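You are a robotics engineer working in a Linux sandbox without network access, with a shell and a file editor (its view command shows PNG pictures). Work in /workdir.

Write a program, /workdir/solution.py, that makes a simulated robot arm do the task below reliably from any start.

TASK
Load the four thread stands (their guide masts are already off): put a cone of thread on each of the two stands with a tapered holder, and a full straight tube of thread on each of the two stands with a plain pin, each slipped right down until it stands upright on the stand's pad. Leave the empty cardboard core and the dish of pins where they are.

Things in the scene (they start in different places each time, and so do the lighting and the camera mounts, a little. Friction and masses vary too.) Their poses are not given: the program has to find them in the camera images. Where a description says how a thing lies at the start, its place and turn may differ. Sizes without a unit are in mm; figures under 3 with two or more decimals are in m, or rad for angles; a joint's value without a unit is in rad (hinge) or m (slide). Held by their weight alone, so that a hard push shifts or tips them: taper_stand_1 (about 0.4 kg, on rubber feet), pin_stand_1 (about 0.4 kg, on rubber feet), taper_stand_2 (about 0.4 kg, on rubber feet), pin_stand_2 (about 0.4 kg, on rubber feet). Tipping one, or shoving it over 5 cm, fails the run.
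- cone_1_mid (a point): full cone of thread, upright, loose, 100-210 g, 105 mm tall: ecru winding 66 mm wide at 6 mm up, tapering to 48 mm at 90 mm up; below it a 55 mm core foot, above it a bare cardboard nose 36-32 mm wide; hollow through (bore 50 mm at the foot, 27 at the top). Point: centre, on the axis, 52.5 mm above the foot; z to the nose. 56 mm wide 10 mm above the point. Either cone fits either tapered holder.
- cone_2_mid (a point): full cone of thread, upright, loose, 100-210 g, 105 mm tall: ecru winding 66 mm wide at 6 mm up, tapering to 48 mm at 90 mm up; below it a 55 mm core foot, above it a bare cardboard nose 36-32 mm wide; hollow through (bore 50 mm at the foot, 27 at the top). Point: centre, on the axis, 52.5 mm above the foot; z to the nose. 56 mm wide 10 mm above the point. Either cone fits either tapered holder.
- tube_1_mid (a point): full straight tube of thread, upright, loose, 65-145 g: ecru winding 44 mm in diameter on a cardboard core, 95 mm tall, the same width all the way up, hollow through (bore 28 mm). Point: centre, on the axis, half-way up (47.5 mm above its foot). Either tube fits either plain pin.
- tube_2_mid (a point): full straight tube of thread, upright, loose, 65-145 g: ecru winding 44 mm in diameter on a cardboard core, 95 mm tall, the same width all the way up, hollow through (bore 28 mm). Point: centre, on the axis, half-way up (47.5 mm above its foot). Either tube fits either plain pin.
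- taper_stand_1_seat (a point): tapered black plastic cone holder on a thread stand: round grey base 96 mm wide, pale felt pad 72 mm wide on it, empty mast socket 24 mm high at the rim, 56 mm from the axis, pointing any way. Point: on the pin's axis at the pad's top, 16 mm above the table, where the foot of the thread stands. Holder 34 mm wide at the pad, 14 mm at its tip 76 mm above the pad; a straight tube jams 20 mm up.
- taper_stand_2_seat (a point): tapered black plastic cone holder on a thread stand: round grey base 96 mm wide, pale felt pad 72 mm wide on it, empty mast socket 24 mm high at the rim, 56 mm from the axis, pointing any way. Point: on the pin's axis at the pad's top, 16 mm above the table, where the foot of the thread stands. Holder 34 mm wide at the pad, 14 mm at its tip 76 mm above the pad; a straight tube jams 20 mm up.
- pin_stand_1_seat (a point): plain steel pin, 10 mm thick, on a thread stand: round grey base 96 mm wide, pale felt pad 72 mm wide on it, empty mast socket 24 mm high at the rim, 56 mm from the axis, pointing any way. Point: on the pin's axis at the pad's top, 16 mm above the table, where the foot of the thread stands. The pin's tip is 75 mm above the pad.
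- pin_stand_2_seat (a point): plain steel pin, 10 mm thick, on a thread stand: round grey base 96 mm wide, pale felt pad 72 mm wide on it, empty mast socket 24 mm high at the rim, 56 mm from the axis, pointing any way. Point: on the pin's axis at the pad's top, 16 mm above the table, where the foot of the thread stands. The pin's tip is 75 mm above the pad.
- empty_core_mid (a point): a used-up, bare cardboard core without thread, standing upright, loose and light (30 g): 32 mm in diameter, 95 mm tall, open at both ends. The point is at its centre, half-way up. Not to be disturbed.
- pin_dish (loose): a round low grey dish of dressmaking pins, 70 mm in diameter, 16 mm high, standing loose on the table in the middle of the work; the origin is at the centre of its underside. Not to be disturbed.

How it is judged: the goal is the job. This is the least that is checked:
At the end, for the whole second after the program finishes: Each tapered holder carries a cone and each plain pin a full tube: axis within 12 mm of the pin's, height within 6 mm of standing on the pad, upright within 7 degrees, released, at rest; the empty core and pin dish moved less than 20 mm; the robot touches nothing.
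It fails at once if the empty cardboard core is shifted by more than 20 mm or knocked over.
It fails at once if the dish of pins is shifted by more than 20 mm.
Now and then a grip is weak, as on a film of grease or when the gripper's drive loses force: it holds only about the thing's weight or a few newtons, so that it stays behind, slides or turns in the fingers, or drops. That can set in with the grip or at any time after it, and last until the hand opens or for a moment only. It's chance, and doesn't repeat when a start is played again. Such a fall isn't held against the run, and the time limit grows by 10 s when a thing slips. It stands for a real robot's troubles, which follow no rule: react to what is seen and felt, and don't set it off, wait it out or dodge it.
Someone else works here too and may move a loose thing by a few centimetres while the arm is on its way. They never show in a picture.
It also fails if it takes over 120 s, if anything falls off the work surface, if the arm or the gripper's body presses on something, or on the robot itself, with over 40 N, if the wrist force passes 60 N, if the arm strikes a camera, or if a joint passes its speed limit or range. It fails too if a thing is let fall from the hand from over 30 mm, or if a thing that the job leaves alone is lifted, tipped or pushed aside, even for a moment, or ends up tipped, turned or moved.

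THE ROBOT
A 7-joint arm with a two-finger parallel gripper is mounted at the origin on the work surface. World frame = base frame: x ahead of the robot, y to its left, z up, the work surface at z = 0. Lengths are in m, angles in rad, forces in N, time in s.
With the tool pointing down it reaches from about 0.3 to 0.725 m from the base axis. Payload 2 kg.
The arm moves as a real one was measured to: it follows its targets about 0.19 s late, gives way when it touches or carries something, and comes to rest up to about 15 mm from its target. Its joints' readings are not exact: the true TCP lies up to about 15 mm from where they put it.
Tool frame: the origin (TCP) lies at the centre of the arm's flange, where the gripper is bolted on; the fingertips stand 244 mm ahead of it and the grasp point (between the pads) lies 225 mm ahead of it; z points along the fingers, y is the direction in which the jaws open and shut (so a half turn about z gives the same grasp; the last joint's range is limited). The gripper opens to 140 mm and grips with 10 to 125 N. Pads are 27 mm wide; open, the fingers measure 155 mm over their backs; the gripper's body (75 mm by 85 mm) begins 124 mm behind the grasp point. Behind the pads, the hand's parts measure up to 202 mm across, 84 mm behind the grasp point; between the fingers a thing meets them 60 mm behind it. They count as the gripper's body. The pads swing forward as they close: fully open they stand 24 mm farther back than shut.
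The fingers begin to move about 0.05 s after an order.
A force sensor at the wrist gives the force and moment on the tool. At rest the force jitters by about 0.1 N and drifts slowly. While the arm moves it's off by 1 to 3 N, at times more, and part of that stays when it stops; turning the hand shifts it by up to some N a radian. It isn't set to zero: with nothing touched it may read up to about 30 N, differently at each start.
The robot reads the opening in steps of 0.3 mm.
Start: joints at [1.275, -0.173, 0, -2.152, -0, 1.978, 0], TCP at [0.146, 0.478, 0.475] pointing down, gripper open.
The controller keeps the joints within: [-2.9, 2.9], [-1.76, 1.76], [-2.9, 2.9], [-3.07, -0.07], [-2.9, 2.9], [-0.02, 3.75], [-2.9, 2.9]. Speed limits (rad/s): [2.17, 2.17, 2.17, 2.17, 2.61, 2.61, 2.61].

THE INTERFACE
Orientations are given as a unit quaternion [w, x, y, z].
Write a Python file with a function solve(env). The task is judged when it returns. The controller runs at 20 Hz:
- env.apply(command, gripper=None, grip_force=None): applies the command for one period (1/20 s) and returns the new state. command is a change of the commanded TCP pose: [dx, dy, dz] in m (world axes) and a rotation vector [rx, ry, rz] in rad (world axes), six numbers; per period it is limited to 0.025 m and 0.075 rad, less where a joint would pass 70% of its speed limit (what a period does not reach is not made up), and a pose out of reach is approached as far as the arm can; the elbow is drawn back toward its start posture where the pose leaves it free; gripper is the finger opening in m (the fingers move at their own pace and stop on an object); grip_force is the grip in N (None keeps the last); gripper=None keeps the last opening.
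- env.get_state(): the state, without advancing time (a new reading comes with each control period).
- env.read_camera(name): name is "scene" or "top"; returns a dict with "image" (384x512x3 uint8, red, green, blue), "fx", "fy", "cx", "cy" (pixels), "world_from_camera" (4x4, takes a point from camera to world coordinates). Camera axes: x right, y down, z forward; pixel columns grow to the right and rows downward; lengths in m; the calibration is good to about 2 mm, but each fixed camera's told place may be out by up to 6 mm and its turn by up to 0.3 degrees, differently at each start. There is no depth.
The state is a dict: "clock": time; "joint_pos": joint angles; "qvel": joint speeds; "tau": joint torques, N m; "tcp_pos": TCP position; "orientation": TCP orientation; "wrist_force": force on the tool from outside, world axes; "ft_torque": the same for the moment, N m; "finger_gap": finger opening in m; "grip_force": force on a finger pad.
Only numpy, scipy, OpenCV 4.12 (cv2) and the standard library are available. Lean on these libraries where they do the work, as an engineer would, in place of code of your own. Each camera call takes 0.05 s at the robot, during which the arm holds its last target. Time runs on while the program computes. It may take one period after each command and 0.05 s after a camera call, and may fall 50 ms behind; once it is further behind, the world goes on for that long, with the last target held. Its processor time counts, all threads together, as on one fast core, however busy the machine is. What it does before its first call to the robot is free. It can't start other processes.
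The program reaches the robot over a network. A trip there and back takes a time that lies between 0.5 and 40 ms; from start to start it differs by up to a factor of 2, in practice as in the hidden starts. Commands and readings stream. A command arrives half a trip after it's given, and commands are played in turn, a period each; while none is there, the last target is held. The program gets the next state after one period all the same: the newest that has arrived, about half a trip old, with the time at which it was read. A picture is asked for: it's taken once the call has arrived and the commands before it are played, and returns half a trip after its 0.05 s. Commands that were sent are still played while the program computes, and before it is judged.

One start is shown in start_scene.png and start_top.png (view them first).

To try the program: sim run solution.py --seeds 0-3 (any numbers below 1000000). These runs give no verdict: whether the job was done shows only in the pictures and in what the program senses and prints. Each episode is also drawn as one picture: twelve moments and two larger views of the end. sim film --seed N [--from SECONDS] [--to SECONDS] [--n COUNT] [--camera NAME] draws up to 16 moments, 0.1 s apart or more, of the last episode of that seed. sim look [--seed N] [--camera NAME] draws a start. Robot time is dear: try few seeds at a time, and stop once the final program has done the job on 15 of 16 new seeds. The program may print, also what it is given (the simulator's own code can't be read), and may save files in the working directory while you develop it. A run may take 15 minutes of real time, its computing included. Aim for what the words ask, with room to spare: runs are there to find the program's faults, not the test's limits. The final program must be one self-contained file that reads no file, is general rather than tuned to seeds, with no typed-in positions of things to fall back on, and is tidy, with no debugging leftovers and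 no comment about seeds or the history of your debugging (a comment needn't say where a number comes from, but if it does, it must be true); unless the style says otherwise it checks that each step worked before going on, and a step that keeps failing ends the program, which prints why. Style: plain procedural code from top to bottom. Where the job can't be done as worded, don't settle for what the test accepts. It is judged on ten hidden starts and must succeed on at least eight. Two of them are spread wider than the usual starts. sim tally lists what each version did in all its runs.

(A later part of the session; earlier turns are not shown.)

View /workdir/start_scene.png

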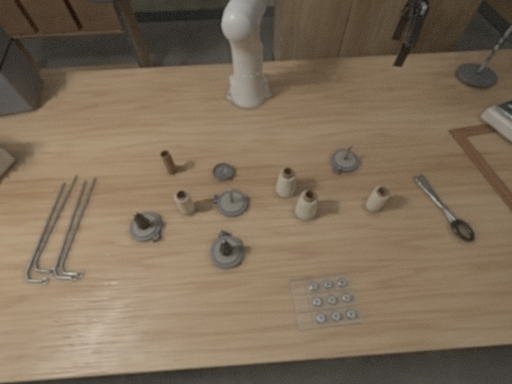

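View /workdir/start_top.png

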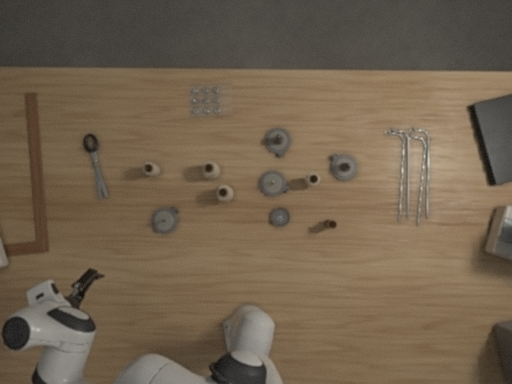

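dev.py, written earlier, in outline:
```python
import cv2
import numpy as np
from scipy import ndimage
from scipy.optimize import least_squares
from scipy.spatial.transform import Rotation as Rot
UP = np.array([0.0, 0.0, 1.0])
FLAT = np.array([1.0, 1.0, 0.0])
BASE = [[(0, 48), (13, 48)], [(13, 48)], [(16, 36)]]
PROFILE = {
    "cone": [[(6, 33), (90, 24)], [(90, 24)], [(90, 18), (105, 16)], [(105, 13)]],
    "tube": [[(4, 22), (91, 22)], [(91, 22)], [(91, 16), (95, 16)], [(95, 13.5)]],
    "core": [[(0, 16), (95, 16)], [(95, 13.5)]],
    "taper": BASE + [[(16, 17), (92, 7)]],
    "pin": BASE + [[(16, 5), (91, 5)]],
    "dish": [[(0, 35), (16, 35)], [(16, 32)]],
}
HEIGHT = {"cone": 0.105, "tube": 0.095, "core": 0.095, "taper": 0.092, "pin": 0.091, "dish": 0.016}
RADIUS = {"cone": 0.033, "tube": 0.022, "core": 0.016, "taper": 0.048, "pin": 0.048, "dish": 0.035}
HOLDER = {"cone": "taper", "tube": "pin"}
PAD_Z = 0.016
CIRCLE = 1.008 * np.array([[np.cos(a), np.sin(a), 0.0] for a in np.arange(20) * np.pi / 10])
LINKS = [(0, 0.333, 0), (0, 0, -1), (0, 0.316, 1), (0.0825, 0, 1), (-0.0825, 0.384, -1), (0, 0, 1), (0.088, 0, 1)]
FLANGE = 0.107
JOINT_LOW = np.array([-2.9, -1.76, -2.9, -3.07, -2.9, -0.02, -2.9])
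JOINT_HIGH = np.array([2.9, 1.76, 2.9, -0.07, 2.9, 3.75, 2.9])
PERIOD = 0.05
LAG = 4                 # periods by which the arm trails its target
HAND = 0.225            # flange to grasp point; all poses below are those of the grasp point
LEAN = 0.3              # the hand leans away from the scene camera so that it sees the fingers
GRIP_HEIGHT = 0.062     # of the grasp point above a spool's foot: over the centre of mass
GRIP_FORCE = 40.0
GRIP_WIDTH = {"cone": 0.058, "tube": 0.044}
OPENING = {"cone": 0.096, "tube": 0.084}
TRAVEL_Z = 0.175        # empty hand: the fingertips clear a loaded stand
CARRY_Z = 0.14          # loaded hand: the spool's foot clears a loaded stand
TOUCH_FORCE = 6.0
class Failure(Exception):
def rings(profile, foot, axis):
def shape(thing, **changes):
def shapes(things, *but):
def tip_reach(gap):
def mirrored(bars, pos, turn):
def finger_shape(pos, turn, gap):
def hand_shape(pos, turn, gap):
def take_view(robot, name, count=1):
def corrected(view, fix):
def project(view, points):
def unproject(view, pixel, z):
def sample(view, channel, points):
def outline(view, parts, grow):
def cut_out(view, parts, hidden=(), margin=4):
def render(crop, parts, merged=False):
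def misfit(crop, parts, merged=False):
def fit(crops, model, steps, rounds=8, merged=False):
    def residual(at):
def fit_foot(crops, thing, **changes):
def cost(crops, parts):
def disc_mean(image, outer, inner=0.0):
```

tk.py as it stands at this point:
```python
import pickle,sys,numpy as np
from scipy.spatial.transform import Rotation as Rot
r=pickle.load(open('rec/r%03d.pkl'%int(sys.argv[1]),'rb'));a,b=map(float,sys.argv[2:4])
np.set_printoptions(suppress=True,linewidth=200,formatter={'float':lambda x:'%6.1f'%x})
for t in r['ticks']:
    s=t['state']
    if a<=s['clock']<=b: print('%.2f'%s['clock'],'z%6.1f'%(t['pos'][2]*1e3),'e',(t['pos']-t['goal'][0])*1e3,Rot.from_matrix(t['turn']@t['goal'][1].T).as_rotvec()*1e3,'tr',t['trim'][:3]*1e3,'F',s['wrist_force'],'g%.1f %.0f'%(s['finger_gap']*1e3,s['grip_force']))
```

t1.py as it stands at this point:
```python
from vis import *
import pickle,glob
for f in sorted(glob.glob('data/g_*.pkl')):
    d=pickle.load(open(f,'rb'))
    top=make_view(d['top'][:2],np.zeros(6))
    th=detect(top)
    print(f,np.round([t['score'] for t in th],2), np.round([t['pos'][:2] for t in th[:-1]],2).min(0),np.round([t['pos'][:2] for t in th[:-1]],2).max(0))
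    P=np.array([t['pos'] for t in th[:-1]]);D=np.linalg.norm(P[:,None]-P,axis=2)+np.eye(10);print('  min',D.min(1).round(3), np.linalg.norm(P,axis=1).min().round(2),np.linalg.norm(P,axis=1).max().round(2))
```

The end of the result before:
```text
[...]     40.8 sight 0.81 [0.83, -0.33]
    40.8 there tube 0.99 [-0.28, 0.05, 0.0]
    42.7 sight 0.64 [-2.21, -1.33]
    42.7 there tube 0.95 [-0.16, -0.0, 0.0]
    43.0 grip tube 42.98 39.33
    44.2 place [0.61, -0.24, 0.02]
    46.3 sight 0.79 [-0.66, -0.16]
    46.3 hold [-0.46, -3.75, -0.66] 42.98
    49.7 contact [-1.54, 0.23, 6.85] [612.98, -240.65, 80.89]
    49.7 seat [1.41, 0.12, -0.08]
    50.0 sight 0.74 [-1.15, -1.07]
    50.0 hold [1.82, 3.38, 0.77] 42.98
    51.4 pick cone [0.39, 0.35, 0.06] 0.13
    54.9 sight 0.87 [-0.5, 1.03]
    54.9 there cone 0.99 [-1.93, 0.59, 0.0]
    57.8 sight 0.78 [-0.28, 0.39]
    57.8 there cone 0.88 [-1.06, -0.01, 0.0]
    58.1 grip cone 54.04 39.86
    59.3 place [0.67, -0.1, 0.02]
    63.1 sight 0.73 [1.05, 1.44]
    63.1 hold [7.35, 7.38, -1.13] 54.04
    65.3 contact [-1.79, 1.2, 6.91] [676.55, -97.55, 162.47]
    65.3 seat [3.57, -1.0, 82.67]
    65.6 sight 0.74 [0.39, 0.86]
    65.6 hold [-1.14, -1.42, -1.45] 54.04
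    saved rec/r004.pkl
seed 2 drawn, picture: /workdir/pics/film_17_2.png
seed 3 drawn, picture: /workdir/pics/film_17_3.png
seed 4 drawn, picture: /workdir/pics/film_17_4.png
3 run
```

```bash
cd /workdir; python3 tk.py 3 53.0 58.8 | awk 'NR%2'; echo;  python3 tk.py 4 33.6 35.7 | awk 'NR%2'; echo; python3 tk.py 3 44.8 49.5 | awk 'NR%2'
```

```text
53.03 z 206.4 e [   1.1   -9.4    5.9] [   8.2  -17.6    0.9] tr [  24.9   25.0   13.8] F [   6.8   -0.8   -0.7] g56.2 40
53.13 z 205.6 e [   1.8   -9.0    5.1] [   7.8  -16.7   -0.2] tr [  24.6   25.0   12.0] F [   6.2   -1.2   -0.4] g56.2 40
53.23 z 203.9 e [   2.1   -8.7    3.4] [   6.9  -14.1   -0.6] tr [  24.0   25.0   10.6] F [   6.6   -0.7   -0.5] g56.2 40
53.33 z 201.9 e [   2.4   -8.3    1.4] [   5.7  -11.2   -0.6] tr [  23.3   25.0    9.7] F [   6.6   -0.4    0.0] g56.2 40
53.43 z 200.2 e [   2.6   -8.0   -0.3] [   4.7   -8.5   -0.4] tr [  22.6   25.0    9.5] F [   6.8   -1.0   -0.6] g56.2 40
53.53 z 199.1 e [   2.9   -7.7   -1.5] [   3.9   -6.8   -0.0] tr [  21.8   25.0    9.7] F [   6.8   -1.1   -1.0] g56.2 40
53.72 z 198.6 e [   3.1   -7.2   -1.9] [   3.1   -6.0    0.6] tr [  21.4   25.0    9.9] F [   6.4   -1.2   -0.8] g56.2 40
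53.82 z 198.9 e [   3.2   -7.0   -1.6] [   3.0   -5.8    0.6] tr [  20.4   25.0   10.4] F [   6.6   -1.3   -0.9] g56.2 40
53.92 z 199.0 e [   3.0   -7.0   -1.5] [   2.6   -5.0    0.6] tr [  19.5   25.0   10.9] F [   6.4   -1.1   -1.0] g56.2 40
54.02 z 199.0 e [   2.6   -7.1   -1.5] [   1.8   -3.2    0.5] tr [  18.6   25.0   11.3] F [   6.1   -1.4   -0.9] g56.2 40
54.12 z 199.0 e [   2.1   -7.0   -1.5] [   1.1   -1.2    0.2] tr [  17.9   25.0   11.8] F [   6.4   -1.0   -0.3] g56.2 40
54.22 z 199.1 e [   1.7   -6.8   -1.5] [   0.5    0.5    0.1] tr [  17.3   25.0   12.2] F [   6.4   -1.0   -0.5] g56.2 40
54.32 z 199.1 e [   1.5   -6.7   -1.4] [  -0.0    1.5    0.1] tr [  16.8   25.0   12.7] F [   6.9   -1.0   -0.3] g56.2 40
54.42 z 199.2 e [   1.3   -6.6   -1.4] [  -0.3    2.0    0.1] tr [  16.3   25.0   13.1] F [   6.9   -1.1   -0.5] g56.2 40
54.52 z 199.2 e [   1.3   -6.5   -1.4] [  -0.5    2.2    0.0] tr [  15.9   25.0   13.5] F [   6.5   -1.0   -0.3] g56.2 40
54.62 z 199.2 e [   1.3   -6.5   -1.4] [  -0.7    2.1    0.0] tr [  15.6   25.0   13.9] F [   6.8   -1.0   -0.2] g56.2 40
54.72 z 199.2 e [   1.3   -6.5   -1.3] [  -0.8    2.1   -0.0] tr [  15.2   25.0   14.3] F [   6.9   -1.0   -0.2] g56.2 40
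54.82 z 199.2 e [   1.3   -6.5   -1.3] [  -0.9    2.0   -0.1] tr [  14.8   25.0   14.7] F [   6.8   -1.1   -0.4] g56.2 40
54.92 z 199.2 e [   1.3   -6.5   -1.3] [  -1.1    2.0   -0.1] tr [  14.4   25.0   15.1] F [   6.7   -1.0   -0.2] g56.2 40
55.02 z 199.3 e [   1.3   -6.5   -1.3] [  -1.2    1.8   -0.1] tr [  14.0   25.0   15.5] F [   6.6   -1.0   -0.2] g56.2 40
55.12 z 199.6 e [   1.4   -6.4   -0.9] [  -1.2    1.3   -0.1] tr [  13.6   25.0   15.9] F [   6.6   -1.0   -0.6] g56.2 40
55.22 z 200.1 e [   1.5   -6.4   -0.4] [  -1.1    0.4   -0.0] tr [  13.2   25.0   16.1] F [   6.9   -1.1   -0.5] g56.2 40
55.32 z 200.8 e [   1.6   -6.4    4.0] [  -1.1   -0.5   -0.1] tr [  12.7   25.0   16.1] F [   6.4   -1.4   -0.0] g56.2 40
55.42 z 201.0 e [   1.6   -6.5    9.8] [  -1.2   -0.9   -0.1] tr [  12.3   25.0   16.1] F [   6.9   -0.8   -0.2] g56.2 40
55.52 z 200.6 e [   1.2   -6.6   14.8] [  -1.3   -0.0   -0.6] tr [  11.8   25.0   16.1] F [   6.6   -0.8   -0.2] g56.2 40
55.62 z 198.1 e [  -0.8   -7.0   17.8] [  -2.0    4.4   -1.4] tr [  11.5   25.0   16.1] F [   6.9   -0.3   -0.3] g56.2 40
55.72 z 193.9 e [  -4.3   -7.6   19.1] [  -3.2   12.1   -2.5] tr [  12.0   25.0   16.1] F [   7.0   -1.9   -0.6] g56.2 40
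55.82 z 188.8 e [  -7.5   -8.2   19.5] [  -4.2   20.0   -3.5] tr [  13.6   25.0   16.1] F [   6.4   -0.5   -1.0] g56.2 40
55.92 z 183.6 e [  -8.2   -8.1   19.9] [  -3.1   20.5   -3.6] tr [  16.0   25.0   16.1] F [   7.4   -0.2   -0.1] g56.2 40
56.02 z 178.1 e [  -7.0   -7.9   19.9] [  -0.7   16.7   -3.3] tr [  18.3   25.0   16.1] F [   7.4   -1.6    0.2] g56.2 40
56.12 z 172.3 e [  -5.1   -7.6   19.5] [   2.2   11.5   -3.0] tr [  20.3   25.0   16.1] F [   6.2   -1.2   -1.5] g56.2 40
56.22 z 166.4 e [  -3.0   -7.3   19.1] [   5.0    6.9   -2.9] tr [  21.7   25.0   16.1] F [   6.1   -1.2   -1.0] g56.2 40
56.32 z 160.5 e [  -1.3   -6.9   18.7] [   7.5    3.6   -3.1] tr [  22.5   25.0   16.1] F [   6.3   -1.3   -0.6] g56.2 40
56.42 z 154.7 e [  -0.0   -6.3   18.2] [   9.6    1.7   -3.6] tr [  22.7   25.0   16.1] F [   6.6   -0.9   -1.0] g56.2 40
56.52 z 149.2 e [   0.8   -6.0   19.7] [   9.6    0.6   -3.5] tr [  22.7   25.0   16.1] F [   6.2   -0.4   -1.1] g56.2 40
56.62 z 143.6 e [   1.2   -6.0   21.1] [   7.5   -0.4   -3.1] tr [  22.4   25.0   16.1] F [   6.5   -0.0   -0.5] g56.2 40
56.72 z 137.5 e [   1.3   -6.0   22.0] [   4.4   -1.4   -2.6] tr [  22.0   25.0   16.1] F [   6.8   -1.0   -0.9] g56.2 40
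56.82 z 130.7 e [   1.1   -6.1   22.2] [   1.3   -1.6   -1.9] tr [  21.6   25.0   16.1] F [   6.5   -0.8   -1.2] g56.2 40
56.92 z 123.6 e [   0.6   -6.2   22.1] [  -1.1   -1.4   -1.3] tr [  21.4   25.0   16.1] F [   6.6   -0.6   -0.8] g56.2 40
57.02 z 116.5 e [   0.2   -6.1   22.0] [  -2.7   -0.9   -0.7] tr [  21.2   25.0   16.1] F [   6.8   -1.2   -0.5] g56.2 40
57.12 z 109.5 e [  -0.2   -6.1   21.0] [  -3.3   -0.6   -0.2] tr [  21.2   25.0   16.1] F [   7.3   -0.9   -0.8] g56.2 40
57.22 z 102.6 e [  -0.4   -6.0   16.1] [  -3.3   -0.2    0.1] tr [  21.3   25.0   16.1] F [   5.7   -0.8    0.1] g56.2 40
57.32 z  96.6 e [  -0.6   -5.9   12.1] [  -2.7    1.2    0.3] tr [  21.4   25.0   16.1] F [   6.0    0.2   -1.4] g56.2 40
57.42 z  92.7 e [  -0.5   -5.7   10.2] [  -1.9    2.4    0.4] tr [  21.6   25.0   16.1] F [   6.2   -1.0   -1.4] g56.2 40
57.52 z  90.6 e [  -0.2   -5.6   10.0] [  -1.0    2.3    0.5] tr [  21.7   25.0   16.1] F [   6.7   -1.6   -0.9] g56.2 40
57.62 z  89.2 e [   0.3   -5.4   10.7] [  -0.4    1.3    0.5] tr [  21.7   25.0   16.1] F [   6.6   -0.8   -0.6] g56.2 40
57.72 z  87.8 e [   0.6   -5.3   11.3] [   0.1    0.1    0.4] tr [  21.6   25.0   16.1] F [   7.2   -1.3   -1.1] g56.2 40
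57.82 z  86.1 e [   0.7   -5.1   11.6] [   0.3   -0.6    0.4] tr [  21.4   25.0   16.1] F [   6.8   -1.4   -0.9] g56.2 40
57.92 z  84.1 e [   0.6   -4.8   11.6] [   0.4   -0.9    0.3] tr [  21.2   25.0   16.1] F [   7.0   -1.1   -0.3] g56.2 40
58.02 z  82.0 e [   0.3   -4.6   11.5] [   0.5   -0.7    0.3] tr [  21.1   25.0   16.1] F [   6.6   -1.0   -0.8] g56.2 40
58.12 z  80.0 e [   0.0   -4.5   11.5] [   0.4   -0.4    0.3] tr [  21.0   25.0   16.1] F [   6.5   -1.3   -0.6] g56.2 40
58.22 z  78.0 e [  -0.1   -4.5   11.5] [   0.3   -0.2    0.1] tr [  21.0   25.0   16.1] F [   6.1   -0.8   -0.0] g56.2 40
58.32 z  76.3 e [   0.1   -4.7   11.8] [   0.2   -1.0   -0.0] tr [  21.0   25.0   16.1] F [   5.9   -1.2    2.4] g56.2 40
58.42 z  76.3 e [   0.6   -4.8   13.8] [   0.1   -2.7   -0.4] tr [  21.0   25.0   16.1] F [   5.3   -0.4    2.4] g56.2 40
58.52 z  76.2 e [   0.6   -4.8   14.7] [  -0.2   -3.6   -0.6] tr [  20.8   25.0   16.1] F [   5.1   -0.5    3.3] g56.2 40
58.62 z  76.1 e [   0.6   -4.8   14.6] [  -0.2   -4.7   -0.7] tr [  20.6   25.0   16.1] F [   4.2   -0.6    4.5] g56.2 41
58.72 z  76.1 e [   0.6   -4.8   14.5] [  -0.1   -4.9   -0.7] tr [  20.5   25.0   16.1] F [   4.3   -0.7    4.8] g56.2 41

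33.62 z 139.6 e [   1.3   -2.2   19.4] [  -8.9    2.6    0.5] tr [  10.3  -19.9    7.2] F [ -17.3    0.6   -6.5] g54.7 40
33.73 z 132.6 e [   0.9   -1.6   19.5] [  -6.6    1.6    2.3] tr [   9.9  -19.3    7.2] F [ -15.8    0.6   -6.3] g54.7 40
33.83 z 125.4 e [   0.4   -0.9   19.3] [  -3.8    0.9    3.2] tr [   9.7  -18.8    7.2] F [ -16.1    1.1   -7.1] g54.7 40
33.92 z 118.3 e [  -0.0   -0.3   19.2] [  -1.4    0.5    3.4] tr [   9.6  -18.6    7.2] F [ -16.3    1.1   -6.2] g54.7 40
34.02 z 111.3 e [  -0.4    0.2   18.1] [   0.5    0.1    3.1] tr [   9.6  -18.6    7.2] F [ -16.6    0.2   -7.7] g54.7 40
34.12 z 104.4 e [  -0.6    0.5   13.3] [   1.5   -0.1    2.4] tr [   9.7  -18.7    7.2] F [ -16.3    0.7   -7.7] g54.7 40
34.23 z  98.6 e [  -0.8    0.6    9.5] [   1.9    0.9    1.7] tr [   9.9  -18.8    7.2] F [ -16.7   -0.1   -7.3] g54.7 40
34.33 z  95.0 e [  -0.6    0.5    7.9] [   2.0    1.5    0.9] tr [  10.1  -19.0    7.2] F [ -16.4   -0.3   -7.3] g54.7 40
34.42 z  93.1 e [  -0.2    0.4    8.0] [   2.1    0.9    0.3] tr [  10.3  -19.1    7.2] F [ -17.1   -0.0   -7.4] g54.7 40
34.52 z  91.9 e [   0.2    0.4    8.8] [   2.3   -0.1   -0.2] tr [  10.3  -19.3    7.2] F [ -16.7   -0.4   -6.8] g54.7 40
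34.62 z  90.6 e [   0.6    0.3    9.5] [   2.4   -1.1   -0.8] tr [  10.2  -19.4    7.2] F [ -16.4    0.3   -6.2] g54.7 40
34.73 z  88.9 e [   0.8    0.4    9.8] [   2.5   -1.7   -1.2] tr [  10.0  -19.5    7.2] F [ -16.9    0.2   -6.9] g54.7 40
34.83 z  87.0 e [   0.7    0.4    9.8] [   2.6   -1.8   -1.4] tr [   9.8  -19.6    7.2] F [ -17.0    1.0   -7.6] g54.7 40
34.92 z  84.9 e [   0.5    0.4    9.7] [   2.7   -1.5   -1.5] tr [   9.6  -19.7    7.2] F [ -16.9   -0.1   -7.0] g54.7 40
35.02 z  82.8 e [   0.4    0.5    9.7] [   2.8   -1.3   -1.6] tr [   9.5  -19.8    7.2] F [ -16.3    0.3   -6.8] g54.7 40
35.12 z  80.8 e [   0.2    0.5    9.7] [   2.9   -1.0   -1.5] tr [   9.4  -20.0    7.2] F [ -16.4    0.6   -6.5] g54.7 40
35.23 z  80.5 e [   0.8    0.8   11.3] [   3.0   -2.9   -1.4] tr [   9.2  -20.2    7.2] F [ -17.3    0.2   -4.3] g54.7 40
35.33 z  80.4 e [   0.8    0.7   13.2] [   3.4   -3.2   -1.4] tr [   9.0  -20.4    7.2] F [ -17.9    0.3   -3.7] g54.7 40
35.42 z  80.3 e [   0.8    0.8   14.1] [   3.7   -4.0   -1.4] tr [   8.8  -20.6    7.2] F [ -18.2    0.5   -2.4] g54.7 40
35.52 z  80.2 e [   0.9    0.8   14.1] [   4.0   -4.7   -1.5] tr [   8.5  -20.8    7.2] F [ -18.5    0.4   -1.7] g54.7 40
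35.62 z  80.2 e [   0.9    0.8   14.1] [   4.4   -4.9   -1.7] tr [   8.4  -21.0    7.2] F [ -18.4    0.5   -1.9] g54.7 40

44.83 z 175.5 e [ -23.3  -38.0    0.5] [   6.6   -4.8   67.4] tr [  -0.0    0.0    0.0] F [   8.1   -1.0    0.2] g96.1 0
44.92 z 168.6 e [ -21.1  -30.9   -6.4] [  15.3    5.6   62.9] tr [  -0.0    0.0    0.0] F [   6.9   -0.4   -0.1] g96.1 0
45.02 z 164.3 e [ -19.4  -29.9  -10.7] [  12.4    9.1   61.8] tr [   6.2    9.1    2.3] F [   6.2   -0.2    0.3] g96.1 0
45.12 z 163.8 e [ -16.7  -30.0  -11.2] [   6.5    5.8   55.1] tr [  11.8   18.2    5.6] F [   6.8   -2.2   -1.2] g96.1 0
45.23 z 167.0 e [ -12.8  -26.2   -8.0] [   0.4    1.6   40.6] tr [  16.5   25.0    8.8] F [   6.7   -2.7    0.1] g96.1 0
45.33 z 172.2 e [  -8.5  -18.2   -2.8] [  -4.2   -2.9   25.5] tr [  20.1   25.0   10.8] F [   6.7   -1.3    0.9] g96.1 0
45.42 z 177.0 e [  -3.8  -10.4    2.0] [  -7.5   -8.3   14.6] tr [  22.3   25.0   11.3] F [   6.5    0.4    1.1] g96.1 0
45.52 z 179.4 e [   1.0   -6.6    4.4] [  -9.0  -12.7    9.1] tr [  23.0   25.0   10.4] F [   6.2   -0.4    1.2] g96.1 0
45.62 z 179.3 e [   4.6   -6.3    4.3] [  -7.0  -13.3    0.1] tr [  22.4   25.0    9.1] F [   6.5   -0.7    0.9] g96.1 0
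45.73 z 177.6 e [   6.3   -7.9    2.6] [  -5.3  -10.0  -11.3] tr [  20.9   25.0    7.9] F [   6.4   -1.7    1.0] g96.1 0
45.83 z 175.2 e [   6.0   -9.2    0.2] [  -4.4   -3.7  -18.7] tr [  19.0   25.0    7.3] F [   6.9   -1.2    1.1] g96.1 0
45.92 z 172.5 e [   4.6   -9.2   -2.5] [  -3.8    4.3  -20.6] tr [  17.3   25.0    7.4] F [   5.9   -1.3    1.0] g96.1 0
46.02 z 170.0 e [   2.8   -8.5   -5.0] [  -3.7   12.6  -18.8] tr [  16.0   25.0    8.4] F [   6.5   -1.0    0.7] g96.1 0
46.12 z 168.3 e [   1.2   -7.9   -6.7] [  -4.6   19.1  -15.2] tr [  15.3   25.0   10.1] F [   6.0   -1.1   -0.3] g96.1 0
46.23 z 168.7 e [   0.4   -7.6   -6.3] [  -5.7   21.8  -11.2] tr [  15.0   25.0   12.1] F [   6.3   -1.2    0.2] g96.1 0
46.33 z 171.1 e [   1.0   -6.9   -3.9] [  -5.1   19.1   -6.8] tr [  14.9   25.0   13.8] F [   6.1   -1.0    0.5] g96.1 0
46.42 z 174.2 e [   2.2   -6.0   -0.8] [  -3.4   13.2   -2.8] tr [  14.5   25.0   14.7] F [   6.4   -1.4    0.4] g96.1 0
46.60 z 177.8 e [   3.0   -5.9    4.1] [  -3.1    2.9    1.6] tr [  14.1   25.0   14.7] F [   6.6   -1.2    0.2] g96.1 0
46.70 z 178.6 e [   2.4   -6.1   11.1] [  -3.5    0.6    2.1] tr [  13.2   25.0   14.7] F [   6.4   -1.2    1.2] g96.1 0
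46.80 z 177.5 e [   2.0   -6.2   21.0] [  -2.3   -1.9    2.3] tr [  12.5   25.0   14.7] F [   6.5   -0.8    1.2] g96.1 0
46.90 z 172.8 e [   1.5   -6.3   28.3] [  -1.9   -4.1    5.0] tr [  11.9   25.0   14.7] F [   6.8   -1.0    1.1] g96.1 0
47.00 z 164.6 e [  -0.2   -7.4   32.1] [  -2.6   -4.5    9.6] tr [  11.6   25.0   14.7] F [   6.1   -0.4    1.0] g96.1 0
47.10 z 154.4 e [  -2.6   -8.9   33.9] [  -3.4   -2.3   14.3] tr [  11.8   25.0   14.7] F [   6.3   -1.4    0.4] g96.1 0
47.20 z 143.0 e [  -4.6   -9.7   34.5] [  -2.6    1.3   16.8] tr [  12.7   25.0   14.7] F [   7.6   -1.3    1.3] g96.1 0
47.30 z 131.0 e [  -5.6  -10.0   34.5] [   0.2    5.1   14.7] tr [  14.2   25.0   14.7] F [   5.3   -1.2    0.4] g96.1 0
47.40 z 118.8 e [  -5.9   -9.8   34.3] [   4.1    8.4   10.0] tr [  15.9   25.0   14.7] F [   5.9    0.3    1.1] g96.1 0
47.50 z 106.6 e [  -5.5   -9.3   34.1] [   8.3   11.2    4.1] tr [  17.7   25.0   14.7] F [   7.1   -1.0   -0.6] g96.1 0
47.60 z  94.5 e [  -4.6   -8.9   31.7] [  11.2   12.5   -1.3] tr [  19.3   25.0   14.7] F [   6.0   -1.8   -0.2] g96.1 0
47.70 z  82.6 e [  -3.2   -8.8   20.6] [  10.9   11.3   -4.8] tr [  20.5   25.0   14.7] F [   7.0   -0.4    0.7] g96.1 0
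47.80 z  72.4 e [  -2.5   -8.9   10.4] [   8.8   10.8   -6.3] tr [  21.4   25.0   14.7] F [   7.0   -2.0   -0.9] g96.1 0
47.90 z  66.8 e [  -2.4   -9.0    4.8] [   5.7   10.3   -6.1] tr [  22.2   25.0   13.7] F [   6.5   -0.8   -0.2] g96.1 0
48.00 z  65.8 e [  -1.9   -8.9    3.8] [   2.3    7.3   -4.8] tr [  22.9   25.0   12.4] F [   6.6   -1.1    0.0] g96.1 0
48.10 z  66.0 e [  -0.9   -8.5    4.0] [   0.1    2.6   -2.8] tr [  23.4   25.0   11.3] F [   5.7   -1.0    0.7] g96.1 0
48.20 z  66.2 e [   0.2   -8.5    4.2] [  -2.4   -1.7   -1.1] tr [  23.6   25.0   10.1] F [   6.3   -1.0    0.5] g96.1 0
48.30 z  66.3 e [   1.2   -8.7    4.3] [  -4.7   -5.6    0.1] tr [  23.4   25.0    8.8] F [   6.8   -1.0    0.6] g96.1 0
48.40 z  66.0 e [   2.2   -9.1    4.0] [  -6.7   -8.7    1.0] tr [  23.0   25.0    7.5] F [   6.6   -0.4    0.7] g96.1 0
48.50 z  65.2 e [   2.9   -9.5    3.2] [  -8.6  -10.9    1.7] tr [  22.3   25.0    6.4] F [   6.6   -0.6    0.4] g96.1 0
48.60 z  64.1 e [   3.5  -10.0    2.1] [ -10.3  -12.3    2.2] tr [  21.4   25.0    5.5] F [   6.3   -0.6    0.7] g96.1 0
48.70 z  63.0 e [   3.9  -10.5    1.0] [ -11.7  -13.3    2.5] tr [  20.3   25.0    5.0] F [   6.1   -0.6    0.5] g96.1 0
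48.80 z  62.1 e [   3.9  -10.7    0.1] [ -10.7  -12.8   -0.3] tr [  19.1   25.0    4.7] F [   6.3   -0.7    0.5] g96.1 0
48.90 z  61.5 e [   3.5  -10.5   -0.5] [  -7.6  -11.0   -5.5] tr [  18.0   25.0    4.7] F [   6.3   -0.7    0.6] g96.1 0
49.00 z  61.2 e [   2.9  -10.0   -0.8] [  -3.6   -8.8  -10.9] tr [  17.0   25.0    4.9] F [   6.8   -1.5    0.5] g96.1 0
49.10 z  60.7 e [   2.2   -9.6   -1.3] [  -0.3   -5.8  -12.7] tr [  16.1   25.0    5.2] F [   6.3   -1.4    0.2] g96.1 0
49.20 z  60.2 e [   1.6   -9.3   -1.8] [   2.0   -2.7  -11.7] tr [  15.5   25.0    5.6] F [   6.9   -1.6    0.7] g96.1 0
49.30 z  59.8 e [   1.2   -9.2   -2.2] [   3.2   -0.1   -9.2] tr [  15.1   25.0    6.2] F [   6.8   -1.3    0.8] g96.1 0
49.48 z  59.6 e [   0.9   -8.9   -2.4] [   3.2    2.5   -3.6] tr [  14.9   25.0    6.5] F [   6.7   -1.1    1.0] g96.1 0
```

```bash
cd /workdir; cat > ov.py <<'E'
import pickle,sys,numpy as np,cv2,dev
ims=[]
for k in sys.argv[1:]:
  r=pickle.load(open('rec/r%03d.pkl'%int(k),'rb'))
  for n,c,rb in r['shots']:
    if n!='scene' or not rb or not rb.get('held_gap'):continue
    class E:
        def read_camera(s,n):return c
    v=dev.take_view(dict(rb,env=E()),n);kind='cone' if rb['held_gap']>.05 else 'tube'
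    sp=dev.held(rb,{'kind':kind})
    uv=dev.project(v,rb['pos']).astype(int)-35
    im=cv2.resize(np.pad(c['image'],((50,50),(50,50),(0,0)))[uv[1]+50:uv[1]+120,uv[0]+50:uv[0]+120],None,fx=5,fy=5,interpolation=cv2.INTER_CUBIC)
    im=np.clip(im*1.4,0,255).astype(np.uint8)[...,::-1].copy()
    for p in dev.shape(sp):
        for q in cv2.convexHull(((dev.project(v,p)-uv+.5)*5).astype(np.int32))[:,0]:cv2.circle(im,tuple(map(int,q)),1,(0,255,0),-1)
    cv2.putText(im,'%s %.1f'%(k,rb['state']['clock']),(5,20),0,.6,(255,255,255))
    ims.append(im)
while len(ims)%5:ims.append(ims[0]*0)
cv2.imwrite('z.png',np.vstack([np.hstack(ims[i:i+5]) for i in range(0,len(ims),5)]))
E
python3 ov.py 2 3 4
```

View /workdir/z.png

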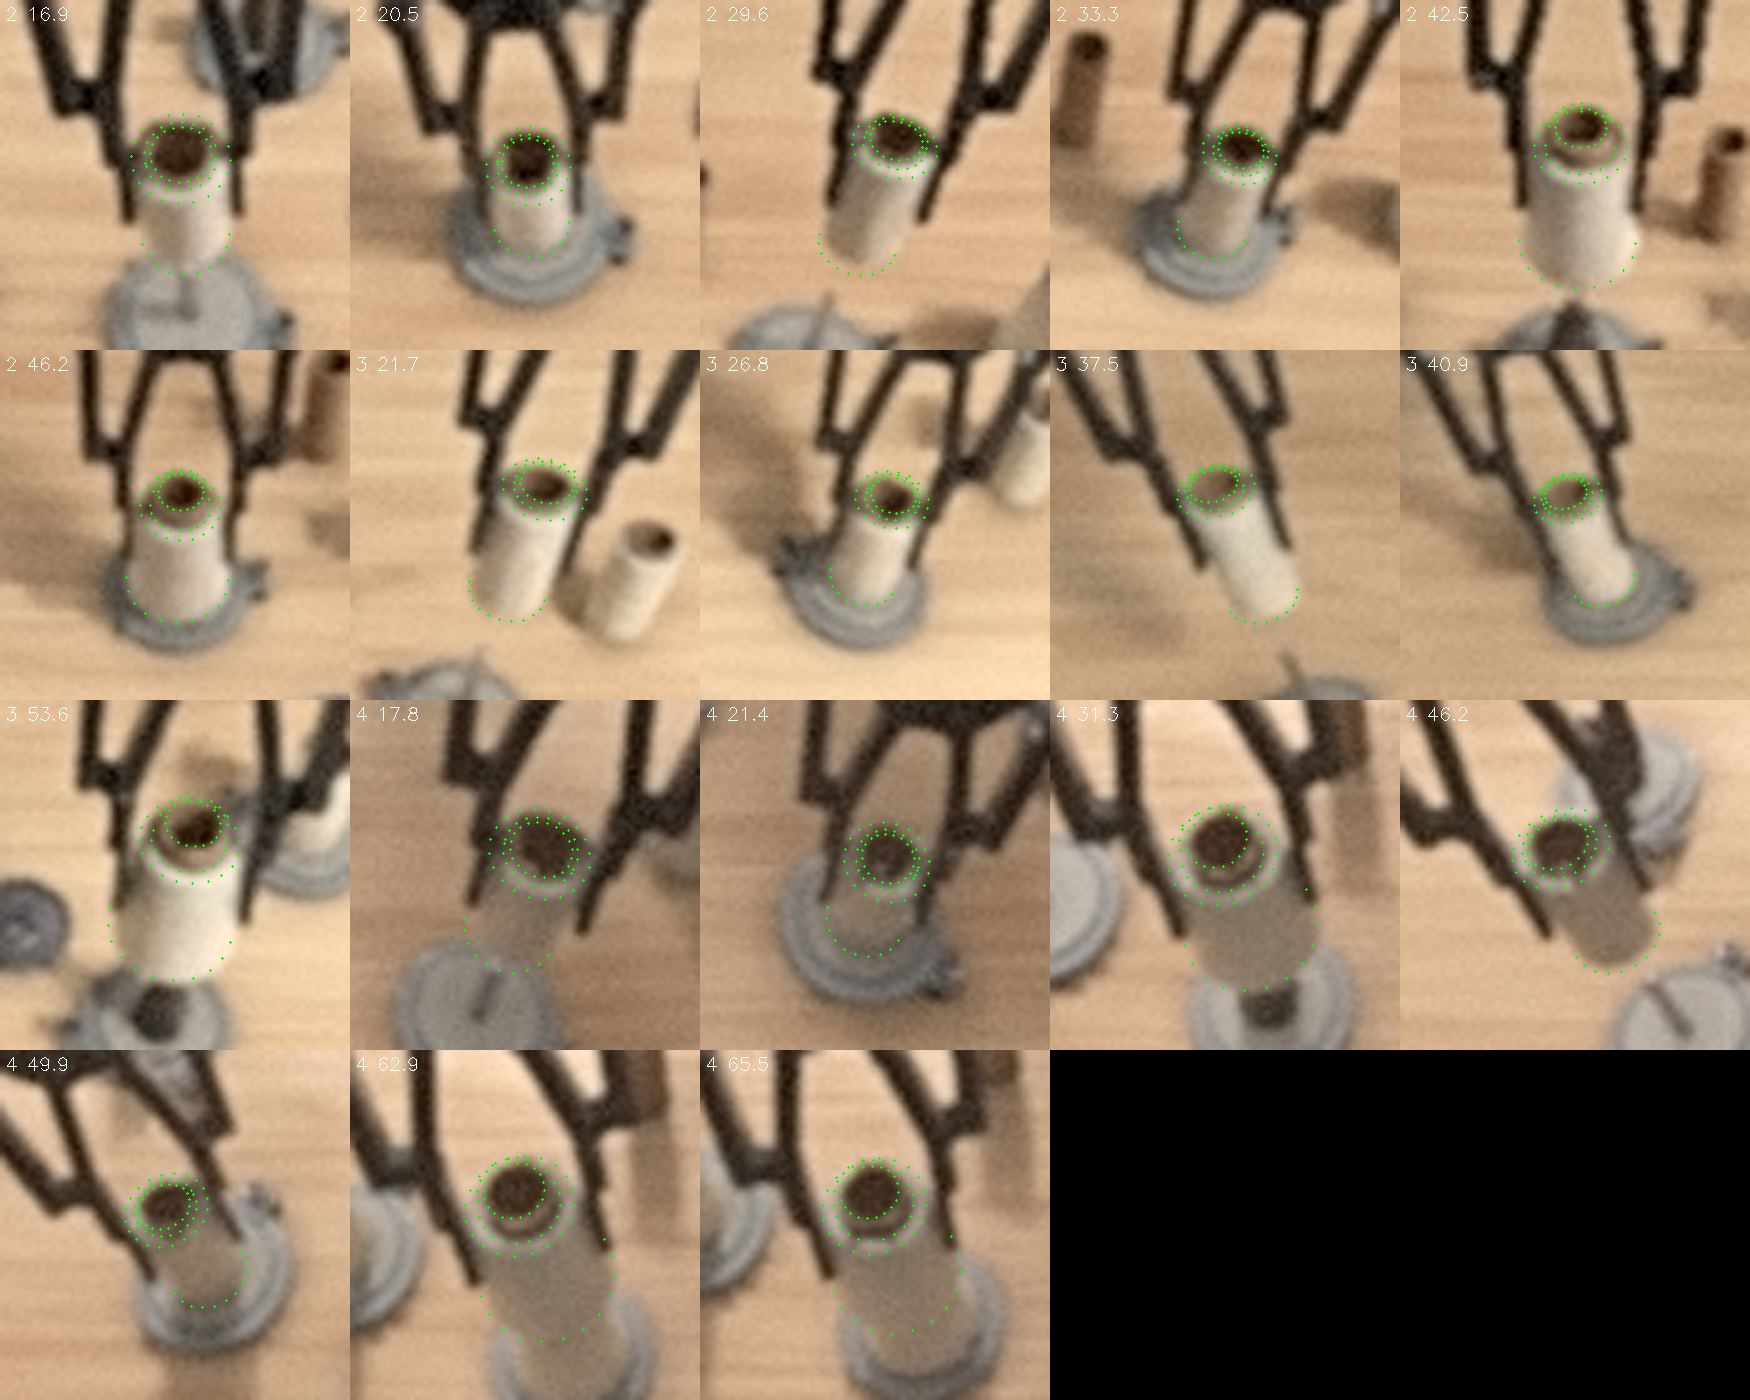

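```bash
cd /workdir; cat > t8.py <<'E'
import pickle,numpy as np,dev
np.set_printoptions(suppress=True,linewidth=200,precision=2)
L=np.array([2.17]*4+[2.61]*3)
for k in (2,3,4):
    T=pickle.load(open('rec/r%03d.pkl'%k,'rb'))['ticks'];last=-9
    for i,t in enumerate(T[5:],5):
        s=t['state'];v=np.abs(s['qvel'])/L
        if v.max()>.64 and s['clock']-last>.25:
            last=s['clock'];a,b=T[i-4]['goal'],T[i-3]['goal']
            tw=np.r_[b[0]-a[0],dev.turn_between(a[1],b[1])]/.05
            print(k,round(last,1),'q',s['joint_pos'],'v',s['qvel']/L,'pred',np.linalg.pinv(dev.kinematics(T[i-3]['state']['joint_pos'])[2])@tw/L)
E
python3 t8.py
cat > t9.py <<'E'
import dev,pickle,glob,numpy as np
from dev import *
class Env:
    def __init__(s,d):s.d=d;s.i=0
    def get_state(s):return s.d['state']
    def read_camera(s,n):s.i+=1;return s.d[n][s.i%2]
for f in sorted(glob.glob('data/g_*.pkl')):
    r=connect(Env(pickle.load(open(f,'rb'))));th=survey(r);top=r['first_top'];sc=th[0]['pictured']
    out=[]
    for t in sorted([t for t in th if t['kind'] in HOLDER],key=lambda t:t['kind']):
        crops=[cut_out(v,shape(t,kind='cone'),shapes(th,t)) for v in(top,sc)];row=[]
        feet={k:[fit_foot([c],t,kind=k) for c in crops] for k in HOLDER}
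        both={k:fit_foot(crops,t,kind=k) for k in HOLDER}
        for ch in (np.s_[:],np.s_[1:]):
            row.append(np.diff([sum(cost([dict(c,data=c['data'][:,ch])],shape(t,kind=k,foot=p)) for c,p in zip(crops,feet[k])) for k in('tube','cone')])[0])
        row.append(np.diff([cost(crops,shape(t,kind=k,foot=both[k])) for k in('tube','cone')])[0])
        out.append(row)
    print(f,np.round(out,2).T.tolist())
E
OMP_NUM_THREADS=1 python3 t9.py
```

```text
2 22.6 q [ 0.02  0.13  0.07 -2.1  -0.07  2.51  0.17] v [ 0.24 -0.08  0.09 -0.11 -0.25  0.    0.68] pred [ 0.27 -0.18  0.04 -0.26 -0.26  0.07  0.73]
2 22.9 q [ 0.17  0.09  0.14 -2.14 -0.25  2.48  0.72] v [ 0.23 -0.02  0.12  0.   -0.19 -0.12  0.68] pred [ 0.25 -0.05  0.09 -0.05 -0.26 -0.07  0.75]
2 48.3 q [ 0.02 -0.41 -0.33 -2.68 -0.04  2.59 -0.39] v [-0.07  0.   -0.45  0.07  0.06 -0.08 -0.64] pred [-0.02 -0.07 -0.48 -0.02  0.05 -0.04 -0.65]
3 43.6 q [-0.51 -0.48  0.33 -2.73  0.34  2.53 -0.48] v [ 0.1   0.01  0.45  0.03 -0.    0.1   0.64] pred [ 0.12 -0.    0.46 -0.    0.06  0.1   0.6 ]
3 43.9 q [-0.52 -0.42  0.65 -2.62  0.27  2.57  0.04] v [-0.16  0.19  0.55  0.28 -0.24  0.    0.71] pred [-0.08  0.19  0.53  0.24 -0.1   0.03  0.65]
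3 44.2 q [-0.7  -0.24  1.02 -2.42 -0.04  2.56  0.59] v [-0.32  0.37  0.51  0.32 -0.56 -0.1   0.7 ] pred [-0.33  0.28  0.58  0.37 -0.32 -0.07  0.64]
4 29.0 q [ 0.5   0.01 -0.13 -2.17 -0.25  2.41  0.71] v [-0.17 -0.05 -0.19 -0.09  0.17  0.14 -0.65] pred [-0.19 -0.13 -0.17 -0.2   0.11  0.2  -0.62]
4 29.3 q [ 0.39 -0.   -0.27 -2.18 -0.08  2.47  0.17] v [-0.16  0.01 -0.19  0.01  0.27  0.02 -0.7 ] pred [-0.22  0.04 -0.22  0.02  0.26  0.11 -0.79]
4 52.5 q [-0.34 -0.19  0.31 -2.46  0.25  2.55 -0.39] v [ 0.15 -0.29  0.3  -0.28 -0.07  0.06  0.65] pred [ 0.14 -0.32  0.23 -0.39 -0.07  0.15  0.58]
4 52.8 q [-0.27 -0.34  0.56 -2.57  0.21  2.56  0.14] v [ 0.07 -0.17  0.44 -0.06 -0.04  0.    0.68] pred [ 0.08 -0.2   0.38 -0.15 -0.05  0.02  0.66]
4 60.3 q [ 0.51 -0.13 -0.21 -2.32 -0.28  2.44  0.69] v [-0.17  0.06 -0.26  0.04  0.18  0.13 -0.65] pred [-0.16  0.03 -0.3  -0.    0.09  0.17 -0.61]
data/g_0.pkl [[-0.83, -0.7, -0.11, 0.62], [-1.18, -1.02, 0.02, 0.9], [-0.83, -0.78, -0.05, 0.94]]
data/g_10.pkl [[-0.48, -1.23, 0.02, 0.2], [-0.76, -1.42, 0.4, 0.5], [-0.53, -1.21, 0.08, 0.51]]
data/g_11.pkl [[-0.38, -0.62, -0.08, 0.04], [-0.47, -0.78, -0.04, 0.16], [-0.36, -0.62, 0.21, 0.18]]
data/g_2.pkl [[-0.26, -1.19, -0.18, 0.27], [-0.3, -1.63, -0.05, 0.48], [-0.28, -1.14, -0.02, 0.42]]
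data/g_3.pkl [[-0.71, -0.94, -0.06, 0.32], [-0.83, -1.19, -0.08, 0.56], [-0.61, -0.84, 0.09, 0.36]]
data/g_4.pkl [[-0.39, -0.56, -0.02, 0.17], [-0.51, -0.72, 0.23, 0.38], [-0.51, -0.54, 0.14, 0.27]]
data/g_5.pkl [[-0.96, -0.72, 0.14, 0.12], [-1.16, -0.98, 0.14, 0.11], [-0.8, -0.68, 0.19, 0.18]]
data/g_6.pkl [[-0.64, -0.48, 0.65, 0.36], [-0.81, -0.64, 0.88, 0.59], [-0.72, -0.69, 0.76, 0.5]]
data/g_7.pkl [[-0.45, -0.55, -0.06, -0.22], [-0.52, -0.92, 0.08, -0.08], [-0.47, -0.57, 0.09, -0.09]]
data/g_8.pkl [[-0.68, -0.76, -0.11, 0.16], [-0.93, -1.04, 0.0, 0.3], [-0.69, -0.73, -0.05, 0.3]]
data/g_9.pkl [[-1.0, -0.93, 0.31, 0.09], [-1.26, -1.22, 0.42, 0.27], [-0.99, -0.95, 0.36, 0.2]]
```

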